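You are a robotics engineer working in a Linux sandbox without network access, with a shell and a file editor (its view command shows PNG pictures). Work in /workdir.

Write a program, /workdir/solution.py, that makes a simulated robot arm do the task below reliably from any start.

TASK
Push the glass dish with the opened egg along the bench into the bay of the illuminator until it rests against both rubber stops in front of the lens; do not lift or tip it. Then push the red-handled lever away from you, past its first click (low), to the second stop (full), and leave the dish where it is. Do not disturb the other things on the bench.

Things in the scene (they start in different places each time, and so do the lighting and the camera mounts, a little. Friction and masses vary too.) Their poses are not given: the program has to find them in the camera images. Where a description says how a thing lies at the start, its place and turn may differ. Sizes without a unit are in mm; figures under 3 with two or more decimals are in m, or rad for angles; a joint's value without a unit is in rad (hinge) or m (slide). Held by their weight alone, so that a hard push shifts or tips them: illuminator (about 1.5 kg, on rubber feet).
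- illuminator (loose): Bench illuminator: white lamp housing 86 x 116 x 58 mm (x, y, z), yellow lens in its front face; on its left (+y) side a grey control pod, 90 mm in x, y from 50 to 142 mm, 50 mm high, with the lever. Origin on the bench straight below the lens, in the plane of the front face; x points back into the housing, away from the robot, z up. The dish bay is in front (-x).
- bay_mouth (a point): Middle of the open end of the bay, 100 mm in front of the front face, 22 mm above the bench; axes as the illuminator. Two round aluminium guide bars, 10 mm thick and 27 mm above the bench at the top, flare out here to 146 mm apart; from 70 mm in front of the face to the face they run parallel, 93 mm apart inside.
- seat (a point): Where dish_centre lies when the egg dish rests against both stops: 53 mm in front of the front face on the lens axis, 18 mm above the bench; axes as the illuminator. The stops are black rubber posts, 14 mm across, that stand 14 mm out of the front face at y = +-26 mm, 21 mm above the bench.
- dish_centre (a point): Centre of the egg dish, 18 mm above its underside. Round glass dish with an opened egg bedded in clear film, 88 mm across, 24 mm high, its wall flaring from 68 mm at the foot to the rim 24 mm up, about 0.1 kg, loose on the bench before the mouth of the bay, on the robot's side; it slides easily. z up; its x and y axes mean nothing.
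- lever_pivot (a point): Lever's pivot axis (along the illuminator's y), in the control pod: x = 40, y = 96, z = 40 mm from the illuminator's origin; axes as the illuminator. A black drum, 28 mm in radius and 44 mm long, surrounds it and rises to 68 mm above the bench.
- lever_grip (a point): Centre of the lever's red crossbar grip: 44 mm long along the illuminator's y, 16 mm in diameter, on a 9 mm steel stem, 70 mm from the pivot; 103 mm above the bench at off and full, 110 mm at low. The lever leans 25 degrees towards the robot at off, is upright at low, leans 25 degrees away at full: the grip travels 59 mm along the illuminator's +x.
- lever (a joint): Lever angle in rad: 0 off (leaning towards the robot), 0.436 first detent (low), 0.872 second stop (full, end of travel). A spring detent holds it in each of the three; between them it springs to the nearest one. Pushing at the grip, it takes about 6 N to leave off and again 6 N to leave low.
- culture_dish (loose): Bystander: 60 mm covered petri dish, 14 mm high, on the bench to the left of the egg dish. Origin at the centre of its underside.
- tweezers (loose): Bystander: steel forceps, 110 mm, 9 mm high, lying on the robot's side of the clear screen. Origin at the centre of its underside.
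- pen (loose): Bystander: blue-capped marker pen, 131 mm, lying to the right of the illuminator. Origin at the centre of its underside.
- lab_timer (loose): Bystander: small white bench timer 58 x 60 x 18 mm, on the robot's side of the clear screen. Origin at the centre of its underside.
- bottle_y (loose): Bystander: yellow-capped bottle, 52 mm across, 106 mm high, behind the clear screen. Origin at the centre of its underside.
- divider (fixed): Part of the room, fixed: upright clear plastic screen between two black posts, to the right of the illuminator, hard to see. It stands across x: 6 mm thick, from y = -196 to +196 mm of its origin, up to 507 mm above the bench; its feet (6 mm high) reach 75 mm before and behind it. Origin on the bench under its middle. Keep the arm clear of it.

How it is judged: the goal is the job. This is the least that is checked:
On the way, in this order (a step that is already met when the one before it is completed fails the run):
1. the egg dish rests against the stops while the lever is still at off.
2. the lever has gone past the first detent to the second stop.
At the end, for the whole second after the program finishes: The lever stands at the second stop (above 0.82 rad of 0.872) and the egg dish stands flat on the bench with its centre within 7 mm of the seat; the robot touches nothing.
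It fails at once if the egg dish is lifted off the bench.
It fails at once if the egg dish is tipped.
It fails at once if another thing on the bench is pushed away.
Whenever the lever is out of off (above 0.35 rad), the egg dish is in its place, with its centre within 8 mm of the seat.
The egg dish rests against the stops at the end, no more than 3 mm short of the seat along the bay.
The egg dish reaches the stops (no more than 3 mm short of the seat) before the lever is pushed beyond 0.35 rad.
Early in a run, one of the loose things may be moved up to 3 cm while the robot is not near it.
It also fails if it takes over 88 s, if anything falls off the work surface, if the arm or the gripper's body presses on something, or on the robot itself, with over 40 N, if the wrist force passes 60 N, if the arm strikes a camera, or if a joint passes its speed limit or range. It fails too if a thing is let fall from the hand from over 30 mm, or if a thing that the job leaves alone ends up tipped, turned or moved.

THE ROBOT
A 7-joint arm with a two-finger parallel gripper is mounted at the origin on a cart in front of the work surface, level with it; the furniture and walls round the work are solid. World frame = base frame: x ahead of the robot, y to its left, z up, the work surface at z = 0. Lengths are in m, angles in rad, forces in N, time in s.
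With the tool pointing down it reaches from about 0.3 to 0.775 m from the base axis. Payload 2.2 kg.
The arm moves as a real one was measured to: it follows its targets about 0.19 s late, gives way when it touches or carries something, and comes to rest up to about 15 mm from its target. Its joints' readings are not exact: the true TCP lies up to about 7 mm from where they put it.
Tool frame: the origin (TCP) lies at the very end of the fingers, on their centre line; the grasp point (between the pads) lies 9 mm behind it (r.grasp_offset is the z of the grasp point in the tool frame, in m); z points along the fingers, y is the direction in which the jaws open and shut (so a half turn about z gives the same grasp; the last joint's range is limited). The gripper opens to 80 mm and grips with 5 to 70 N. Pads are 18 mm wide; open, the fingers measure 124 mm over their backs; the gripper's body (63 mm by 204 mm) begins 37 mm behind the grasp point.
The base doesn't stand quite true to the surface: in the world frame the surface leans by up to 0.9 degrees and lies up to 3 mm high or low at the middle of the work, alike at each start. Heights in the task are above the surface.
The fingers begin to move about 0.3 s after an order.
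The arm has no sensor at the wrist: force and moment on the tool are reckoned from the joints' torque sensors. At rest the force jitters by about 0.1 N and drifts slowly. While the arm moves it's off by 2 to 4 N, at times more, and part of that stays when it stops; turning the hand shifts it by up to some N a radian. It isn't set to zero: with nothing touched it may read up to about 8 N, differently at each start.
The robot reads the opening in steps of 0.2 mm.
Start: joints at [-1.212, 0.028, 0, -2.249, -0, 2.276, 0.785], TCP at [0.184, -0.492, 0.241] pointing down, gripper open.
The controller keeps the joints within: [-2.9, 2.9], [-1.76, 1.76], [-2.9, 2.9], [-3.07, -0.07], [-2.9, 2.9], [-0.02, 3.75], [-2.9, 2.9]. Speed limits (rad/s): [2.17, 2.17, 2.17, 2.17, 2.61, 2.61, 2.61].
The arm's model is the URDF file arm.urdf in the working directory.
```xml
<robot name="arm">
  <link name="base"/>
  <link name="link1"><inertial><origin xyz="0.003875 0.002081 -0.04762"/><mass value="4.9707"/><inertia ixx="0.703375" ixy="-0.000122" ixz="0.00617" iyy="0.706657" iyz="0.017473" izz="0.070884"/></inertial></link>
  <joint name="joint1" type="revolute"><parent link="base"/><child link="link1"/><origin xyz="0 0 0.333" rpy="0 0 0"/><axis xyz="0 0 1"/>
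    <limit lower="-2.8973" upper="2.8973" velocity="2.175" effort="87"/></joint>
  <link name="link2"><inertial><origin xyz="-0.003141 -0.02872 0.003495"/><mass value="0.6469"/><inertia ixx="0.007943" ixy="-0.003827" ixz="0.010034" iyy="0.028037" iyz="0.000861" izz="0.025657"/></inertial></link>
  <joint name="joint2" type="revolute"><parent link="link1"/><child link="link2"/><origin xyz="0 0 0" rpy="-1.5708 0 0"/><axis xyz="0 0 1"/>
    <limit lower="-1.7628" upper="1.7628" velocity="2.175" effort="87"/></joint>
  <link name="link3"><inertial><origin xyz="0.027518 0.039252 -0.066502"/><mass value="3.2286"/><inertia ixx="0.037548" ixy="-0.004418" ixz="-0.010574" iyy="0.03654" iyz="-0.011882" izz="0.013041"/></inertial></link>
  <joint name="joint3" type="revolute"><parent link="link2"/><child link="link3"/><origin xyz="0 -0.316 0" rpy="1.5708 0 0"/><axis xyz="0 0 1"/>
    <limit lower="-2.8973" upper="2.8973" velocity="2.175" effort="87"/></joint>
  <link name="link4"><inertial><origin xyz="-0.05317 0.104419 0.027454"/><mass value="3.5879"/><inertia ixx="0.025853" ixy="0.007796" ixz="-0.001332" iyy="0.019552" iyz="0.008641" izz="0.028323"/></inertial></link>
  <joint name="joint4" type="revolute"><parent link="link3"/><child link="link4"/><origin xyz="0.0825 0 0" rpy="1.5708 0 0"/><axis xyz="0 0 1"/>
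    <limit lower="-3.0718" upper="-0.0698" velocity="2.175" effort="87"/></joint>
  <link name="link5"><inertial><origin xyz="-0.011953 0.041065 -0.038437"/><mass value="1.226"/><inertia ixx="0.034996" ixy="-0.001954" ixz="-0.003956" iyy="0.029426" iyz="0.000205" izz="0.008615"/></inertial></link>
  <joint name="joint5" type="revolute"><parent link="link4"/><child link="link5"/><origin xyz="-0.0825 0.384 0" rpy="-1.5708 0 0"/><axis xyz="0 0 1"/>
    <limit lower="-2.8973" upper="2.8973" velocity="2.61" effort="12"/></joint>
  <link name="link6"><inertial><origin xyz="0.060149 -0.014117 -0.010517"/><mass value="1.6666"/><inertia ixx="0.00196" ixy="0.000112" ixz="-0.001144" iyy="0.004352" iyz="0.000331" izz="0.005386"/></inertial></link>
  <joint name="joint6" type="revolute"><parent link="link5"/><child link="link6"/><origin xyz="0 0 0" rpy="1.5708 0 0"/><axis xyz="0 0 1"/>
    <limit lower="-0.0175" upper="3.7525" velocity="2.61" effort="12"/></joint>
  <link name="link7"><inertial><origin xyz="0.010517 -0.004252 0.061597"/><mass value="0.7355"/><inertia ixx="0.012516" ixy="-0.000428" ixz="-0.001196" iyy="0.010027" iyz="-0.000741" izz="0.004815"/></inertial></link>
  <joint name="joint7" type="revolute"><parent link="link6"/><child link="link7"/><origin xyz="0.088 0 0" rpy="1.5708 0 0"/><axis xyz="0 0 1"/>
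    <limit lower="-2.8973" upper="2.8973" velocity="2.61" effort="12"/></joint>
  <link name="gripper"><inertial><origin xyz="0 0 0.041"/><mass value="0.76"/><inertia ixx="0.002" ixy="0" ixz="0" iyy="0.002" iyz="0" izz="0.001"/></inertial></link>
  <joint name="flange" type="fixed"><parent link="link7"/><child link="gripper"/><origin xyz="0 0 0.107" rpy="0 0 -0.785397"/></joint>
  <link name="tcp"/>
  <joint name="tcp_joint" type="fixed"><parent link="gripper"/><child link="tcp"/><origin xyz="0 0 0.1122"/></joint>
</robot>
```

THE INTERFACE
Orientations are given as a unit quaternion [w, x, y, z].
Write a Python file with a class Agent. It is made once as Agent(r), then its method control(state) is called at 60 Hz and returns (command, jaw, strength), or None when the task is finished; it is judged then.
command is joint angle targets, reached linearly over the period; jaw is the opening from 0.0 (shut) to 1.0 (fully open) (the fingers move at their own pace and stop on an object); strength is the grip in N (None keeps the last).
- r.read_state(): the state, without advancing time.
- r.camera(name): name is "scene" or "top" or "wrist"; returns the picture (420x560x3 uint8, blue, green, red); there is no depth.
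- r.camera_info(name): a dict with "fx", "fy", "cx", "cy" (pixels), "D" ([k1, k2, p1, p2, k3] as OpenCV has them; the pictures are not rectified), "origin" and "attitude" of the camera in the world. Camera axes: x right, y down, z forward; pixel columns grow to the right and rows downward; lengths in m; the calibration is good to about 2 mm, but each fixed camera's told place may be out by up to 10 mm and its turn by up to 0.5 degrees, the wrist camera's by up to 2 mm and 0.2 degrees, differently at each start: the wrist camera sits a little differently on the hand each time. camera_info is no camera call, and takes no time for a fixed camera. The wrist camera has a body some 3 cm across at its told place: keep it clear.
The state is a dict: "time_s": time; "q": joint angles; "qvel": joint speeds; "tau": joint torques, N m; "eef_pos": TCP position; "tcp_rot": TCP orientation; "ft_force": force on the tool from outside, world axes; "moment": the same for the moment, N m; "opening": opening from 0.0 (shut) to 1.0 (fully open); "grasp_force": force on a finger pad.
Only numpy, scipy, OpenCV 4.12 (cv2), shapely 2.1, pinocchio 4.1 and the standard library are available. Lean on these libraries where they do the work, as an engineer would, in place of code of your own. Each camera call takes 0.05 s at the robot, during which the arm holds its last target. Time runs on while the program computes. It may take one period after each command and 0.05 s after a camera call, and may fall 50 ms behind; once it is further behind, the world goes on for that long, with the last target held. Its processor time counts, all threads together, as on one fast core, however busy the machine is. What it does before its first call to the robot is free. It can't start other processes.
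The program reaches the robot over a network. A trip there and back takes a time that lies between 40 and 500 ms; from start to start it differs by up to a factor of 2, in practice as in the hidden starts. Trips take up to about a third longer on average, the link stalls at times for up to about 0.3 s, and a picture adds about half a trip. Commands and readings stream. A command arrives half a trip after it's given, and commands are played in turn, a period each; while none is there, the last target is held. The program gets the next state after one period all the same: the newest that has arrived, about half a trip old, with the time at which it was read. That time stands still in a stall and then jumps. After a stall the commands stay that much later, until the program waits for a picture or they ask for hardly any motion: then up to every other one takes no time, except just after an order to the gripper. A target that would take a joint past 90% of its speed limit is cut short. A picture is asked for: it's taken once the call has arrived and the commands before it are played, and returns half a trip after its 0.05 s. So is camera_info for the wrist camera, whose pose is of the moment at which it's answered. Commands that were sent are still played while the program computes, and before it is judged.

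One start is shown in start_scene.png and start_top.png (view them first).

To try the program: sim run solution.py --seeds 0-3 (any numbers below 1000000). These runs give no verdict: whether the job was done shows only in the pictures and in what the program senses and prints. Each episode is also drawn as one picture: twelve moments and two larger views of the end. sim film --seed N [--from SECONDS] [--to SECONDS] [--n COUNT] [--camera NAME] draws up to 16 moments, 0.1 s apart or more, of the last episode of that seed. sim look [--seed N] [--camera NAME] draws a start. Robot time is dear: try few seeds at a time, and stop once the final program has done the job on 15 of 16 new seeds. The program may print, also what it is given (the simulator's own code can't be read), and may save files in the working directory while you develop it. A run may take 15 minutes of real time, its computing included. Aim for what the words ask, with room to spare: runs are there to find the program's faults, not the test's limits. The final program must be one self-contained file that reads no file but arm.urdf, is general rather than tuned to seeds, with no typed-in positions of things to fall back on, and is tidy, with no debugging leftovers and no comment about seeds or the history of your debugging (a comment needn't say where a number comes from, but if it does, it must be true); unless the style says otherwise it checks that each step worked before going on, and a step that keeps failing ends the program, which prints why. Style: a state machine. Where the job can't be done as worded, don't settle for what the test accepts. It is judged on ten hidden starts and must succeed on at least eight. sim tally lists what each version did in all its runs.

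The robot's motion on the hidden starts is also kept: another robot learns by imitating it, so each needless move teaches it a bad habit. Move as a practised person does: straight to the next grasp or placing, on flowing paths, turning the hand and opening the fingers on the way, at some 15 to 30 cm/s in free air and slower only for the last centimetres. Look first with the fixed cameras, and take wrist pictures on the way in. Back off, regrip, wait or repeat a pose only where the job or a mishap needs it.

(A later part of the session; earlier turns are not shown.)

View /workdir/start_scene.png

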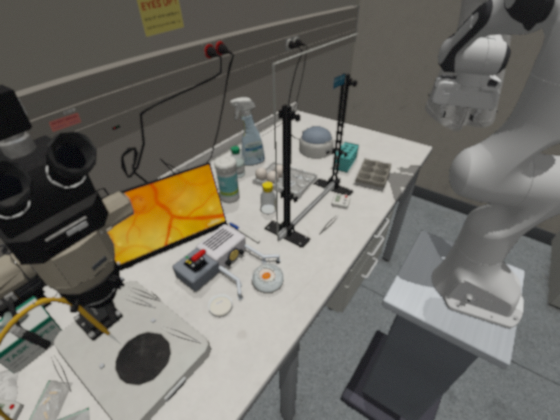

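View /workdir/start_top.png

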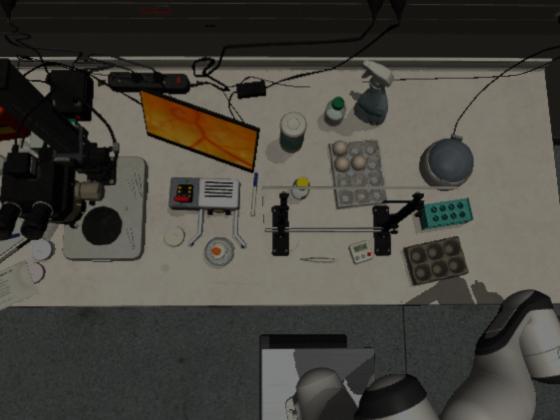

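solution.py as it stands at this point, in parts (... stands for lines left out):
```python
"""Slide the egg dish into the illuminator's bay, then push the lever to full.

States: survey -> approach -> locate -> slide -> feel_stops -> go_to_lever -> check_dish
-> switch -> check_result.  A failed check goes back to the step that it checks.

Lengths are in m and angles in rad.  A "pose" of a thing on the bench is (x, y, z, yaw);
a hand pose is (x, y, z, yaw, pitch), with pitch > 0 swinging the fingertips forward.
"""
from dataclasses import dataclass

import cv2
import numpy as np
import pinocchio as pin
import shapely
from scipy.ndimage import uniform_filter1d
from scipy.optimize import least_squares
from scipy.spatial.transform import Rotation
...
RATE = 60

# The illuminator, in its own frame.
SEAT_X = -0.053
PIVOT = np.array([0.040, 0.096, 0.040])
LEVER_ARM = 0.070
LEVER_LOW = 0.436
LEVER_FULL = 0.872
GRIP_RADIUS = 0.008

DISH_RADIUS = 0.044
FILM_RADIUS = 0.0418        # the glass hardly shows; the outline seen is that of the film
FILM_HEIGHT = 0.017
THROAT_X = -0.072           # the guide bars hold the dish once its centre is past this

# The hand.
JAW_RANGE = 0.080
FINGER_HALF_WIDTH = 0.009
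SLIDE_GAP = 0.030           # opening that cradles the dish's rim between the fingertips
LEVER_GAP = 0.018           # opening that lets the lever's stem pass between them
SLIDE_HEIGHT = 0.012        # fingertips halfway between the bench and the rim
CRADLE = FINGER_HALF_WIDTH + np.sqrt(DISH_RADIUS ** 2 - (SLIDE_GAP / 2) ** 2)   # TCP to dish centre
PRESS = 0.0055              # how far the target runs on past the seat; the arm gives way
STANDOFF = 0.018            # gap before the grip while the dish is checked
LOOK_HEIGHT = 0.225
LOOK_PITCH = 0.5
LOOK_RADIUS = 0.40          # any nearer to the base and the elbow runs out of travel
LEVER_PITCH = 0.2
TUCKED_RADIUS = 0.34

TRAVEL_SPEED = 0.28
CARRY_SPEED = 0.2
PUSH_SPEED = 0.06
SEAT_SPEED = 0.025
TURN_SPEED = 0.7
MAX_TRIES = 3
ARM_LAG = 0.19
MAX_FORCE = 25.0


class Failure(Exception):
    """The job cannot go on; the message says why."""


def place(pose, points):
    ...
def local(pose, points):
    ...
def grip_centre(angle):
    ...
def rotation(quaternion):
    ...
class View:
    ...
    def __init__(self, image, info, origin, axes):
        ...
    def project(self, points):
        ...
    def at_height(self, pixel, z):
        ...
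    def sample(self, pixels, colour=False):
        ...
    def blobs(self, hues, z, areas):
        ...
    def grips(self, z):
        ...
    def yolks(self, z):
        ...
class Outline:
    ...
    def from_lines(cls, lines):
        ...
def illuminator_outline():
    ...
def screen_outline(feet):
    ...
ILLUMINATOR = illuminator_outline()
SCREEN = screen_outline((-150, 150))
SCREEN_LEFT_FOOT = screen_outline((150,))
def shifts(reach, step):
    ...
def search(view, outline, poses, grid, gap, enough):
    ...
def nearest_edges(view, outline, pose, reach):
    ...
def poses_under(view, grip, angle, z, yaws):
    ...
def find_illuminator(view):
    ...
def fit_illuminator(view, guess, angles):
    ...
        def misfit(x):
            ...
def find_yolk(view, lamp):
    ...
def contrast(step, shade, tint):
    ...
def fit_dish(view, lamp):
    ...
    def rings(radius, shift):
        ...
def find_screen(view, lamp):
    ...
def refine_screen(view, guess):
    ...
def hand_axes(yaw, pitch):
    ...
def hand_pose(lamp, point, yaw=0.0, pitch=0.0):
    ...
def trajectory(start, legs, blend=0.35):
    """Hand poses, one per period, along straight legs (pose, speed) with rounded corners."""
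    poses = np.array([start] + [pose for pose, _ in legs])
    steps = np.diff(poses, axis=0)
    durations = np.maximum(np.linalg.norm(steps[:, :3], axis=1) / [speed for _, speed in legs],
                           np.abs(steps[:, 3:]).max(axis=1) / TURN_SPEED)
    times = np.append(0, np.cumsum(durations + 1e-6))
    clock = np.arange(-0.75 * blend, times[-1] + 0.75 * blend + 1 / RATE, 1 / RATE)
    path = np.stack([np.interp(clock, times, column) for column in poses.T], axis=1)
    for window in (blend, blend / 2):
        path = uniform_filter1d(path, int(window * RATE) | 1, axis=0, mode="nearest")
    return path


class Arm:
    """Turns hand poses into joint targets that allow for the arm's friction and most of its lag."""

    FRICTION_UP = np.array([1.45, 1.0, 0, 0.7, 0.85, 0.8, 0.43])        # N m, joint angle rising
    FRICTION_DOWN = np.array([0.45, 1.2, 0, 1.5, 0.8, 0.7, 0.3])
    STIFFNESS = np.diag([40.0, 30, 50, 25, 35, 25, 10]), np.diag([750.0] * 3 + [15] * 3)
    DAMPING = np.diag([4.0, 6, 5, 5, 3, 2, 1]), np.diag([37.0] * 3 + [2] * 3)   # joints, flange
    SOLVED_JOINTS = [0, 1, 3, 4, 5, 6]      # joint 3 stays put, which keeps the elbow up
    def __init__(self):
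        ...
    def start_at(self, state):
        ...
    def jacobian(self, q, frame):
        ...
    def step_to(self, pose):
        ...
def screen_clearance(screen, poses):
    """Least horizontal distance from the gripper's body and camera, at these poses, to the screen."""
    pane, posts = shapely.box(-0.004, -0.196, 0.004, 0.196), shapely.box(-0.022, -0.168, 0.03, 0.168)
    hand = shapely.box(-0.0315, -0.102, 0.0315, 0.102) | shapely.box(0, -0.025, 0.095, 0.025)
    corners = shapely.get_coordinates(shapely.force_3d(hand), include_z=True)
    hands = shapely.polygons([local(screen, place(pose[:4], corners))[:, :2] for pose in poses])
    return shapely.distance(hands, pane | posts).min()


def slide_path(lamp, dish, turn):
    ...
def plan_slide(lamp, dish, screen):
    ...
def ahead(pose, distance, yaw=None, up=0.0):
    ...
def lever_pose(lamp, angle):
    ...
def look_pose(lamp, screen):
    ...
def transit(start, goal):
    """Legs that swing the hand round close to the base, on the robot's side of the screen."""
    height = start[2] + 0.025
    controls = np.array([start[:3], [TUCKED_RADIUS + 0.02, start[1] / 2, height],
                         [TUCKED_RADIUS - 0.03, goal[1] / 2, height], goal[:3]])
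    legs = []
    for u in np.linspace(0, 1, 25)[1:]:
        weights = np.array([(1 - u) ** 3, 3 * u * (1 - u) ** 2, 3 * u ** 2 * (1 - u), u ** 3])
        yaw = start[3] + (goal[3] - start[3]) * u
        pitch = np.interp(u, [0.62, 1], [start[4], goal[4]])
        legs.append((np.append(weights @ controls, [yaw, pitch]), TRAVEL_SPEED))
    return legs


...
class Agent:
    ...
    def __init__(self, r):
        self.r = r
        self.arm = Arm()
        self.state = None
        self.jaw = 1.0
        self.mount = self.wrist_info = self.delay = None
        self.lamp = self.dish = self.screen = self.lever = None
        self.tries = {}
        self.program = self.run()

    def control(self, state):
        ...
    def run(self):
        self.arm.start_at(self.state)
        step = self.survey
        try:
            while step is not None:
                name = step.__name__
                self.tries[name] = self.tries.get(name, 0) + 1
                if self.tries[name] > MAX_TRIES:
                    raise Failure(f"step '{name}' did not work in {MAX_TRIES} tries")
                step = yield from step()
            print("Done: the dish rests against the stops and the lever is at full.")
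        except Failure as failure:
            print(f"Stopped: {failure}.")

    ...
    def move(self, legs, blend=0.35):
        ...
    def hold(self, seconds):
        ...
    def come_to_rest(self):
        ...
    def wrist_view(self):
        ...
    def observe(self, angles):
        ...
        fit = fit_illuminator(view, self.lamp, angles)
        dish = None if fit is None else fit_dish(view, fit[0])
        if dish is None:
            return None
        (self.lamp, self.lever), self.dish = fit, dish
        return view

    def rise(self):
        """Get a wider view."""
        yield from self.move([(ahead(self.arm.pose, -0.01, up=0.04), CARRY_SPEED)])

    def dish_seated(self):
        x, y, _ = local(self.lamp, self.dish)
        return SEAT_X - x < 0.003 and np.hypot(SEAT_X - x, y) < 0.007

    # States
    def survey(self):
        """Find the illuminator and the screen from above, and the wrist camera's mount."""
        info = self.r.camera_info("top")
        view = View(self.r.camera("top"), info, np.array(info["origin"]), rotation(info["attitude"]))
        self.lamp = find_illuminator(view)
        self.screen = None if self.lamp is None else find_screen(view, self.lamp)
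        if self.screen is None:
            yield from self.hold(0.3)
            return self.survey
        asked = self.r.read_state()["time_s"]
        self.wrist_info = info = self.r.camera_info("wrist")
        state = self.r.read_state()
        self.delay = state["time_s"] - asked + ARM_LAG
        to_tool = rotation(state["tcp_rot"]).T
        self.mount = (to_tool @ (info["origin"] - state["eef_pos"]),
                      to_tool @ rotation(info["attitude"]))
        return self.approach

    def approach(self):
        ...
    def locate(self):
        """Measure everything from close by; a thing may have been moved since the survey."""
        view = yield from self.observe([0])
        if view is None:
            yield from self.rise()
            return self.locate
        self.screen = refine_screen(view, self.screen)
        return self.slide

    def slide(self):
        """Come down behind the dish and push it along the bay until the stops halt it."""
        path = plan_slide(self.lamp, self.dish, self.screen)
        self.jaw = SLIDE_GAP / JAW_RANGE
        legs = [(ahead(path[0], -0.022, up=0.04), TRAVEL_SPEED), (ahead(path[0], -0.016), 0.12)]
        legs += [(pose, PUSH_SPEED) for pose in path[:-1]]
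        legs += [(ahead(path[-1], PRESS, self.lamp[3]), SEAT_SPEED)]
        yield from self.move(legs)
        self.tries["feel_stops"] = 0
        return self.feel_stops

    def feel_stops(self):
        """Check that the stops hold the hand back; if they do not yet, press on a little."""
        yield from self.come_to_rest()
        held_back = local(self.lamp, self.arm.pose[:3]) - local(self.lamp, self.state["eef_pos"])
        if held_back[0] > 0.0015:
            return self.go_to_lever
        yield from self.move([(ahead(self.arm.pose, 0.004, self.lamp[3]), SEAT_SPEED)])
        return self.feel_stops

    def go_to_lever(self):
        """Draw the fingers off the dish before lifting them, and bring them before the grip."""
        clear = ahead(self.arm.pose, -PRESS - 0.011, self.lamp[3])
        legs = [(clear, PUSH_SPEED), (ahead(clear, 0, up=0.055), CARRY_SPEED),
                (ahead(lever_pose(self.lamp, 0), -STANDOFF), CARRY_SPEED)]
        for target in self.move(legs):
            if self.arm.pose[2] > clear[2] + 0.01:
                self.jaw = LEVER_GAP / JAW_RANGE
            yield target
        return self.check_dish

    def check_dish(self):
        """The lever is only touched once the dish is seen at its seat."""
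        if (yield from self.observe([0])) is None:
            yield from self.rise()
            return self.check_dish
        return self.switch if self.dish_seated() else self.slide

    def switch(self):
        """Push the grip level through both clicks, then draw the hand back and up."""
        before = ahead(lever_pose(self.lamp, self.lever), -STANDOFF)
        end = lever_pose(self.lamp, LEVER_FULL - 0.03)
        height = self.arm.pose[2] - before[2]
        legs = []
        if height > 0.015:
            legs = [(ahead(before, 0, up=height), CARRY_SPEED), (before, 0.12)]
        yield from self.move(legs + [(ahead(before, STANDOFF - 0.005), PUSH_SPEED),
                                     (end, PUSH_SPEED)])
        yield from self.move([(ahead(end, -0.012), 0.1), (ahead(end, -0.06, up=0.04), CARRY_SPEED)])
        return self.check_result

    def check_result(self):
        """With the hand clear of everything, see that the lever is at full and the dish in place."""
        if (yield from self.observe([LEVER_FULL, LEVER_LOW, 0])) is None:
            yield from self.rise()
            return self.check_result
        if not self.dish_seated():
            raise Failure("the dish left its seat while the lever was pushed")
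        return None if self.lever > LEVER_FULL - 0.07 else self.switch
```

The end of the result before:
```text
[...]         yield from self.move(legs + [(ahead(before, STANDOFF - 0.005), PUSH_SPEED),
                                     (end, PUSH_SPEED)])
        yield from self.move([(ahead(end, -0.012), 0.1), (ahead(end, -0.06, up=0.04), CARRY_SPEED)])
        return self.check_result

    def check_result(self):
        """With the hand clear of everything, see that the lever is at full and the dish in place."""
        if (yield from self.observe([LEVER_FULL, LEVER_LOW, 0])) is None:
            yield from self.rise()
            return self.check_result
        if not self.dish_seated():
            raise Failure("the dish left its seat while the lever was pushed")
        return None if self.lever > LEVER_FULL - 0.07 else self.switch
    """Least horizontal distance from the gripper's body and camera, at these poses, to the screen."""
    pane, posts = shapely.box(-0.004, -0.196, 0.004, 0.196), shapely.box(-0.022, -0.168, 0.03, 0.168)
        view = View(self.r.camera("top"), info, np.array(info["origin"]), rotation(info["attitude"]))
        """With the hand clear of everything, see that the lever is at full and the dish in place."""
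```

```bash
cd /workdir; python - <<'E'
s=open('solution.py').read()
def rep(a,b):
    global s
    assert s.count(a)==1,(a,s.count(a)); s=s.replace(a,b)
rep('''with pitch > 0 swinging the fingertips forward.
''','''with pitch > 0 swinging the fingertips forward.
`lamp` is the illuminator's pose throughout.
''')
rep('''GRIP_RADIUS = 0.008

DISH''','''GRIP_RADIUS = 0.008
THROAT_X = -0.072           # the guide bars hold the dish once its centre is past this

# The egg dish.
DISH''')
rep('''FILM_HEIGHT = 0.017
THROAT_X = -0.072           # the guide bars hold the dish once its centre is past this
''','''FILM_HEIGHT = 0.017
''')
rep("TUCKED_RADIUS = 0.34\n\nTRAVEL","TUCKED_X = 0.33             # about how far ahead of the base the hand passes the screen\n\n# Speeds (m/s, rad/s) and limits.\nTRAVEL")
rep("TUCKED_RADIUS + 0.02","TUCKED_X + 0.03");rep("TUCKED_RADIUS - 0.03","TUCKED_X - 0.02")
rep("MAX_TRIES = 3\nARM_LAG = 0.19\nMAX_FORCE = 25.0","ARM_LAG = 0.19              # s\nMAX_FORCE = 25.0            # N\nMAX_TRIES = 3")
s=s.replace("CARRY_SPEED","NEAR_SPEED")
rep('''    STIFFNESS = np''','''    # Each pair is (at the joints, at the flange).
    STIFFNESS = np''');rep("   # joints, flange","")
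rep('''"""Least horizontal distance from the gripper's body and camera, at these poses, to the screen."""
    pane, posts = shapely.box(-0.004, -0.196, 0.004, 0.196), shapely.box(-0.022, -0.168, 0.03, 0.168)''','''"""Least horizontal gap between the screen and the gripper's body and camera at these poses."""
    pane = shapely.box(-0.004, -0.196, 0.004, 0.196)
    posts = shapely.box(-0.022, -0.168, 0.03, 0.168)''')
rep('np.array(info["origin"])','info["origin"]')
rep("With the hand clear of everything, see that","With the hand clear, see that")
rep('''                name = step.__name__
                self.tries[name] = self.tries.get(name, 0) + 1
                if self.tries[name] > MAX_TRIES:
                    raise Failure(f"step '{name}' did not work in {MAX_TRIES} tries")
                step = yield from step()
            print("Done: the dish rests against the stops and the lever is at full.")
''','''                step = yield from step()
            x, y, _ = 1000 * (local(self.lamp, self.dish) - [SEAT_X, 0, 0])
            print(f"Done: lever at {self.lever:.2f} rad, dish ({x:.1f}, {y:.1f}) mm from the seat.")
''')
rep("self.tries = {}","self.mishaps = Counter()");rep("from dataclasses","from collections import Counter\nfrom dataclasses")
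rep('''    # Helpers

''','''    # Helpers

    def retry(self, step, reason):
        """Go back to a step, unless it has failed too often for this reason."""
        self.mishaps[reason] += 1
        if self.mishaps[reason] >= MAX_TRIES:
            raise Failure(f"after {MAX_TRIES} tries, {reason}")
        print(f"Trying again: {reason}.")
        return step

''')
rep('''    def rise(self):
        """Get a wider view."""
        yield from self.move([(ahead(self.arm.pose, -0.01, up=0.04), NEAR_SPEED)])
''','''    def look_again(self, step):
        """Raise the hand for a wider view and go back to a step."""
        self.retry(step, f"the wrist picture for '{step.__name__}' is unclear")
        yield from self.move([(ahead(self.arm.pose, -0.01, up=0.04), NEAR_SPEED)])
        return step
''')
for n in ('locate','check_dish','check_result'):
    rep(f"            yield from self.rise()\n            return self.{n}\n",f"            return (yield from self.look_again(self.{n}))\n")
rep('''            yield from self.hold(0.3)
            return self.survey
''','''            missing = "illuminator" if self.lamp is None else "screen"
            return self.retry(self.survey, f"the top camera does not show the {missing}")
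''')
rep('''        self.tries["feel_stops"] = 0
''','')
rep('''        yield from self.move([(ahead(self.arm.pose, 0.004, self.lamp[3]), SEAT_SPEED)])
''','''        self.retry(self.feel_stops, "the stops cannot be felt")
        yield from self.move([(ahead(self.arm.pose, 0.004, self.lamp[3]), SEAT_SPEED)])
''')
rep("        return self.switch if self.dish_seated() else self.slide\n",'''        if not self.dish_seated():
            return self.retry(self.slide, "the dish is not at its seat")
        return self.switch
''')
rep("        return None if self.lever > LEVER_FULL - 0.07 else self.switch\n",'''        if self.lever < LEVER_FULL - 0.05:
            return self.retry(self.switch, "the lever is not at full")
        return None
''')
open('solution.py','w').write(s)
E
awk 'length>100' solution.py; python -c "import solution"; sim run solution.py --seeds 300-307 | grep -v 'printed:'
```

```text
seed 300: stopped at 0.90 s: the program stopped with an error, or used up its computing time (0.9 s, 0.05 s of it while the program computed)
  peaks (forces smoothed over 0.04 s; joint_speed as a share of its limit): {'wrist_N': 0.09, 'joint_speed': 0.0}
    Traceback (most recent call last):
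      File "/workdir/solution.py", line 504, in control
        target = next(self.program, None)
      File "/workdir/solution.py", line 512, in run
        step = yield from step()
               ^^^^^^^^^^^^^^^^^
    TypeError: 'method' object is not iterable
seed 301: stopped at 1.02 s: the program stopped with an error, or used up its computing time (1.02 s)
  peaks (forces smoothed over 0.04 s; joint_speed as a share of its limit): {'wrist_N': 0.09, 'joint_speed': 0.0}
    Traceback (most recent call last):
      File "/workdir/solution.py", line 504, in control
        target = next(self.program, None)
      File "/workdir/solution.py", line 512, in run
        step = yield from step()
               ^^^^^^^^^^^^^^^^^
    TypeError: 'method' object is not iterable
seed 302: stopped at 0.97 s: the program stopped with an error, or used up its computing time (0.97 s)
  peaks (forces smoothed over 0.04 s; joint_speed as a share of its limit): {'wrist_N': 0.09, 'joint_speed': 0.0}
    Traceback (most recent call last):
      File "/workdir/solution.py", line 504, in control
        target = next(self.program, None)
      File "/workdir/solution.py", line 512, in run
        step = yield from step()
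               ^^^^^^^^^^^^^^^^^
    TypeError: 'method' object is not iterable
seed 303: stopped at 1.16 s: the program stopped with an error, or used up its computing time (1.16 s)
  peaks (forces smoothed over 0.04 s; joint_speed as a share of its limit): {'wrist_N': 0.09, 'joint_speed': 0.0}
    Traceback (most recent call last):
      File "/workdir/solution.py", line 504, in control
        target = next(self.program, None)
      File "/workdir/solution.py", line 512, in run
        step = yield from step()
               ^^^^^^^^^^^^^^^^^
    TypeError: 'method' object is not iterable
seed 304: stopped at 0.94 s: the program stopped with an error, or used up its computing time (0.94 s, 0.06 s of it while the program computed)
  peaks (forces smoothed over 0.04 s; joint_speed as a share of its limit): {'wrist_N': 0.09, 'joint_speed': 0.0}
    Traceback (most recent call last):
      File "/workdir/solution.py", line 504, in control
        target = next(self.program, None)
      File "/workdir/solution.py", line 512, in run
        step = yield from step()
               ^^^^^^^^^^^^^^^^^
    TypeError: 'method' object is not iterable
seed 305: stopped at 0.65 s: the program stopped with an error, or used up its computing time (0.65 s)
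  peaks (forces smoothed over 0.04 s; joint_speed as a share of its limit): {'wrist_N': 0.08, 'joint_speed': 0.0}
    Traceback (most recent call last):
      File "/workdir/solution.py", line 504, in control
        target = next(self.program, None)
      File "/workdir/solution.py", line 512, in run
        step = yield from step()
               ^^^^^^^^^^^^^^^^^
    TypeError: 'method' object is not iterable
seed 306: stopped at 0.97 s: the program stopped with an error, or used up its computing time (0.97 s)
  peaks (forces smoothed over 0.04 s; joint_speed as a share of its limit): {'wrist_N': 0.09, 'joint_speed': 0.0}
    Traceback (most recent call last):
      File "/workdir/solution.py", line 504, in control
        target = next(self.program, None)
      File "/workdir/solution.py", line 512, in run
        step = yield from step()
               ^^^^^^^^^^^^^^^^^
    TypeError: 'method' object is not iterable
seed 307: stopped at 1.01 s: the program stopped with an error, or used up its computing time (1.01 s)
  peaks (forces smoothed over 0.04 s; joint_speed as a share of its limit): {'wrist_N': 0.09, 'joint_speed': 0.0}
    Traceback (most recent call last):
      File "/workdir/solution.py", line 504, in control
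        target = next(self.program, None)
      File "/workdir/solution.py", line 512, in run
        step = yield from step()
               ^^^^^^^^^^^^^^^^^
    TypeError: 'method' object is not iterable
8 run
```

```bash
cd /workdir; python - <<'E'
s=open('solution.py').read()
a='''            missing = "illuminator" if'''
s=s.replace(a,"            yield from self.hold(0.3)\n"+a)
open('solution.py','w').write(s)
import solution,inspect
print({n:inspect.isgeneratorfunction(getattr(solution.Agent,n)) for n in 'survey approach locate slide feel_stops go_to_lever check_dish switch check_result look_again'.split()})
E
sim run solution.py --seeds 400 | tee o.txt; grep -q Done o.txt && sim run solution.py --seeds 401-407 | grep -v 'printed:'
```

```text
{'survey': True, 'approach': True, 'locate': True, 'slide': True, 'feel_stops': True, 'go_to_lever': True, 'check_dish': True, 'switch': True, 'check_result': True, 'look_again': True}
seed 400: ran (16.66 s, 0.05 s of it while the program computed)
  peaks (forces smoothed over 0.04 s; joint_speed as a share of its limit): {'wrist_N': 11.07, 'joint_speed': 0.49}
  printed:
    Done: lever at 0.86 rad, dish (0.6, 1.2) mm from the seat.
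seed 400 drawn, picture: /workdir/pics/film_33_400.png
1 run
seed 401: ran (16.53 s, 0.06 s of it while the program computed)
  peaks (forces smoothed over 0.04 s; joint_speed as a share of its limit): {'wrist_N': 10.7, 'joint_speed': 0.49}
    Done: lever at 0.86 rad, dish (1.3, 1.7) mm from the seat.
seed 402: ran (16.47 s, 0.11 s of it while the program computed)
  peaks (forces smoothed over 0.04 s; joint_speed as a share of its limit): {'wrist_N': 11.05, 'joint_speed': 0.61}
    Done: lever at 0.86 rad, dish (1.9, 3.3) mm from the seat.
seed 403: ran (16.53 s, 0.06 s of it while the program computed)
  peaks (forces smoothed over 0.04 s; joint_speed as a share of its limit): {'wrist_N': 11.03, 'joint_speed': 0.54}
    Done: lever at 0.86 rad, dish (1.4, 0.8) mm from the seat.
seed 404: ran (17.72 s, 0.12 s of it while the program computed)
  peaks (forces smoothed over 0.04 s; joint_speed as a share of its limit): {'wrist_N': 10.95, 'joint_speed': 0.56}
    Done: lever at 0.86 rad, dish (0.6, -0.1) mm from the seat.
seed 405: ran (17.28 s)
  peaks (forces smoothed over 0.04 s; joint_speed as a share of its limit): {'wrist_N': 10.81, 'joint_speed': 0.54}
    Done: lever at 0.87 rad, dish (-0.4, 1.2) mm from the seat.
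seed 406: ran (16.96 s)
  peaks (forces smoothed over 0.04 s; joint_speed as a share of its limit): {'wrist_N': 11.05, 'joint_speed': 0.53}
    Done: lever at 0.87 rad, dish (0.9, 2.0) mm from the seat.
seed 407: ran (16.27 s, 0.11 s of it while the program computed)
  peaks (forces smoothed over 0.04 s; joint_speed as a share of its limit): {'wrist_N': 10.79, 'joint_speed': 0.51}
    Done: lever at 0.86 rad, dish (0.2, 1.3) mm from the seat.
seed 401 drawn, picture: /workdir/pics/film_40_401.png
seed 402 drawn, picture: /workdir/pics/film_40_402.png
seed 403 drawn, picture: /workdir/pics/film_40_403.png
seed 404 drawn, picture: /workdir/pics/film_40_404.png
seed 405 drawn, picture: /workdir/pics/film_40_405.png
seed 406 drawn, picture: /workdir/pics/film_40_406.png
seed 407 drawn, picture: /workdir/pics/film_40_407.png
7 run
```

```bash
cd /workdir; sim run solution.py --seeds 408-415 | grep -v 'printed:\|drawn'; sim tally | tail -4; python - <<'E'
import cv2,glob,numpy as np
I=[cv2.resize(cv2.imread(glob.glob(f'pics/film_*_{s}.png')[0])[675:,:600][60:420,100:580],None,fx=1,fy=1) for s in range(400,416)]
cv2.imwrite('w.png',np.vstack([np.hstack(I[i:i+4]) for i in range(0,16,4)]))
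E
sim film --seed 402 --from 6.6 --to 10.5 --n 16 --camera wrist
```

View /workdir/w.png

```text
seed 408: ran (16.35 s, 0.1 s of it while the program computed)
  peaks (forces smoothed over 0.04 s; joint_speed as a share of its limit): {'wrist_N': 11.04, 'joint_speed': 0.54}
    Done: lever at 0.87 rad, dish (1.3, 3.8) mm from the seat.
seed 409: ran (18.36 s, 0.1 s of it while the program computed)
  peaks (forces smoothed over 0.04 s; joint_speed as a share of its limit): {'wrist_N': 10.96, 'joint_speed': 0.6}
    Trying again: the stops cannot be felt.
    Done: lever at 0.87 rad, dish (1.0, 1.7) mm from the seat.
seed 410: ran (17.3 s, 0.11 s of it while the program computed)
  peaks (forces smoothed over 0.04 s; joint_speed as a share of its limit): {'wrist_N': 11.07, 'joint_speed': 0.51}
    Done: lever at 0.86 rad, dish (0.8, 1.0) mm from the seat.
seed 411: ran (17.24 s, 0.05 s of it while the program computed)
  peaks (forces smoothed over 0.04 s; joint_speed as a share of its limit): {'wrist_N': 11.39, 'joint_speed': 0.55}
    Done: lever at 0.87 rad, dish (-0.0, 0.6) mm from the seat.
seed 412: ran (16.59 s)
  peaks (forces smoothed over 0.04 s; joint_speed as a share of its limit): {'wrist_N': 10.93, 'joint_speed': 0.51}
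    Done: lever at 0.87 rad, dish (0.2, 2.2) mm from the seat.
seed 413: ran (16.62 s, 0.05 s of it while the program computed)
  peaks (forces smoothed over 0.04 s; joint_speed as a share of its limit): {'wrist_N': 10.94, 'joint_speed': 0.51}
    Done: lever at 0.86 rad, dish (-0.0, 2.0) mm from the seat.
seed 414: ran (16.29 s, 0.11 s of it while the program computed)
  peaks (forces smoothed over 0.04 s; joint_speed as a share of its limit): {'wrist_N': 10.8, 'joint_speed': 0.5}
    Done: lever at 0.86 rad, dish (-0.4, 1.3) mm from the seat.
seed 415: ran (17.86 s, 0.17 s of it while the program computed)
  peaks (forces smoothed over 0.04 s; joint_speed as a share of its limit): {'wrist_N': 10.69, 'joint_speed': 0.46}
    Done: lever at 0.86 rad, dish (1.1, 2.2) mm from the seat.
8 run
version 4, dbg.py: 12 runs, on seeds 106,115,117,128,200-207; peak wrist force 11 N, highest fall 0 mm, largest shift of a thing to be left alone 0 mm
version 5, fault.py: 1 runs, on seeds 122; peak wrist force 9 N, highest fall 0 mm, largest shift of a thing to be left alone 0 mm
version 6, solution.py: 8 runs, on seeds 300-307; peak wrist force 0 N, highest fall 0 mm, largest shift of a thing to be left alone 0 mm
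version 7, solution.py as it stands: 16 runs, on seeds 400-415; peak wrist force 11 N, highest fall 0 mm, largest shift of a thing to be left alone 0 mm
picture: /workdir/pics/part_1_402.png
```

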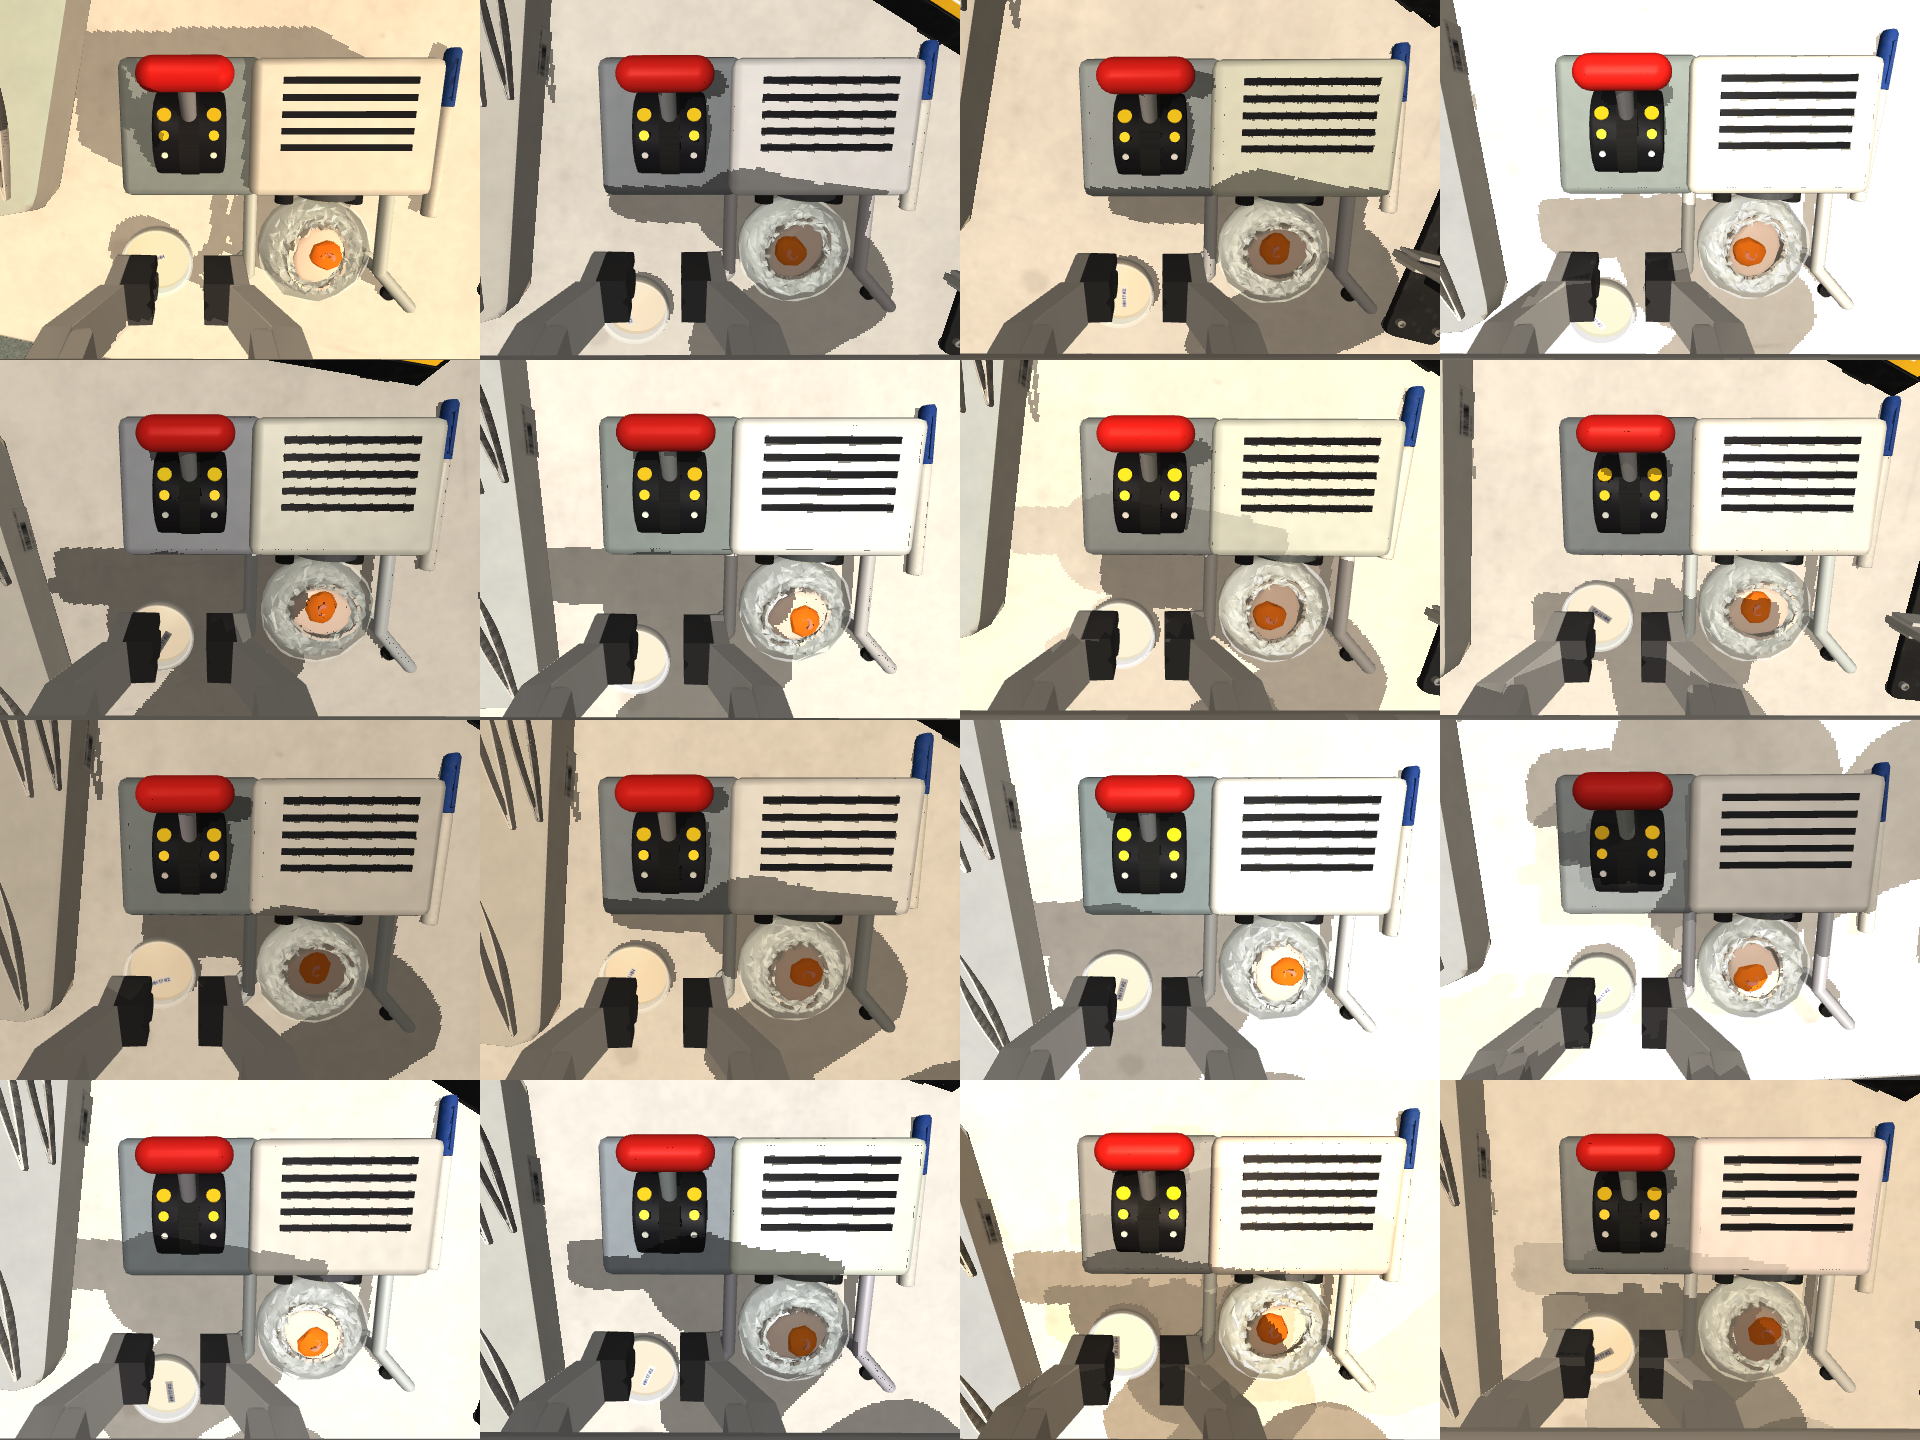

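View /workdir/pics/part_1_402.png

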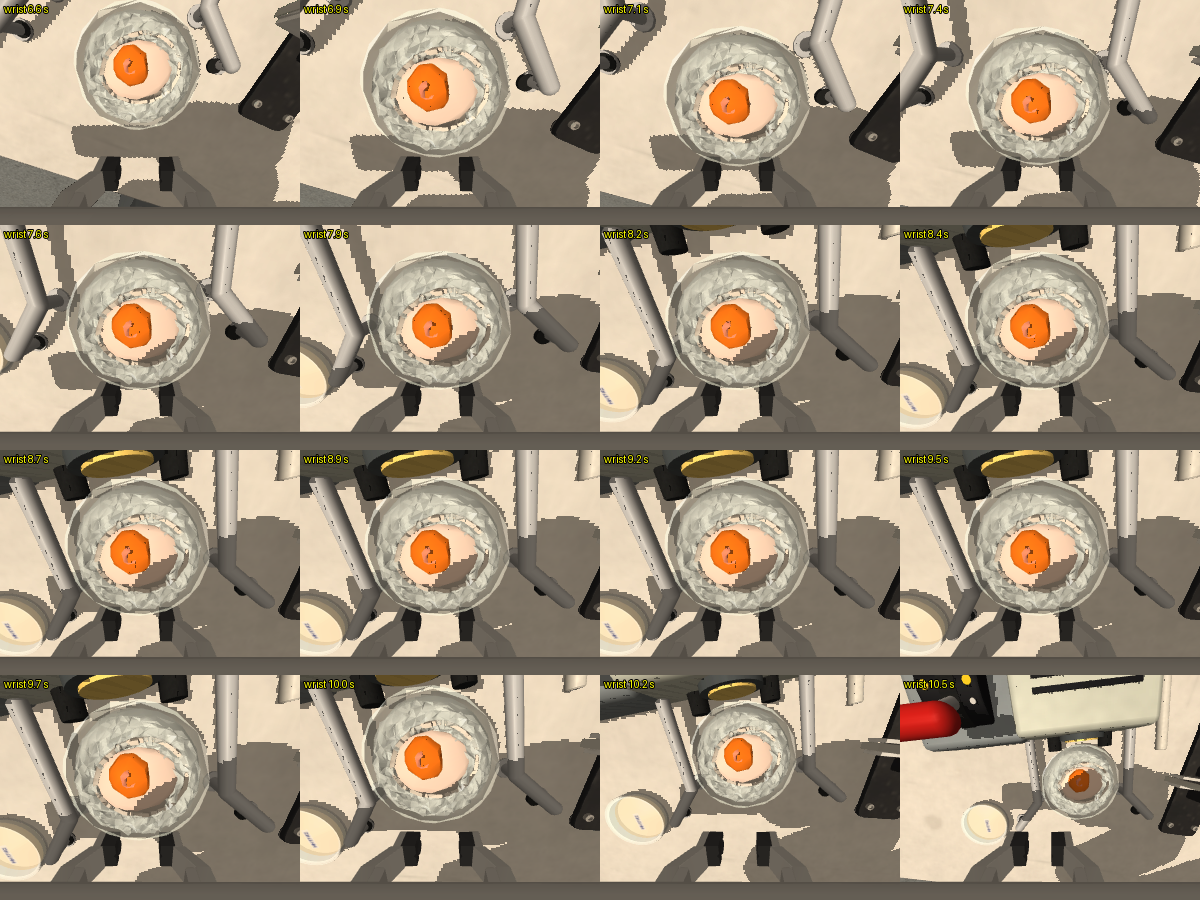

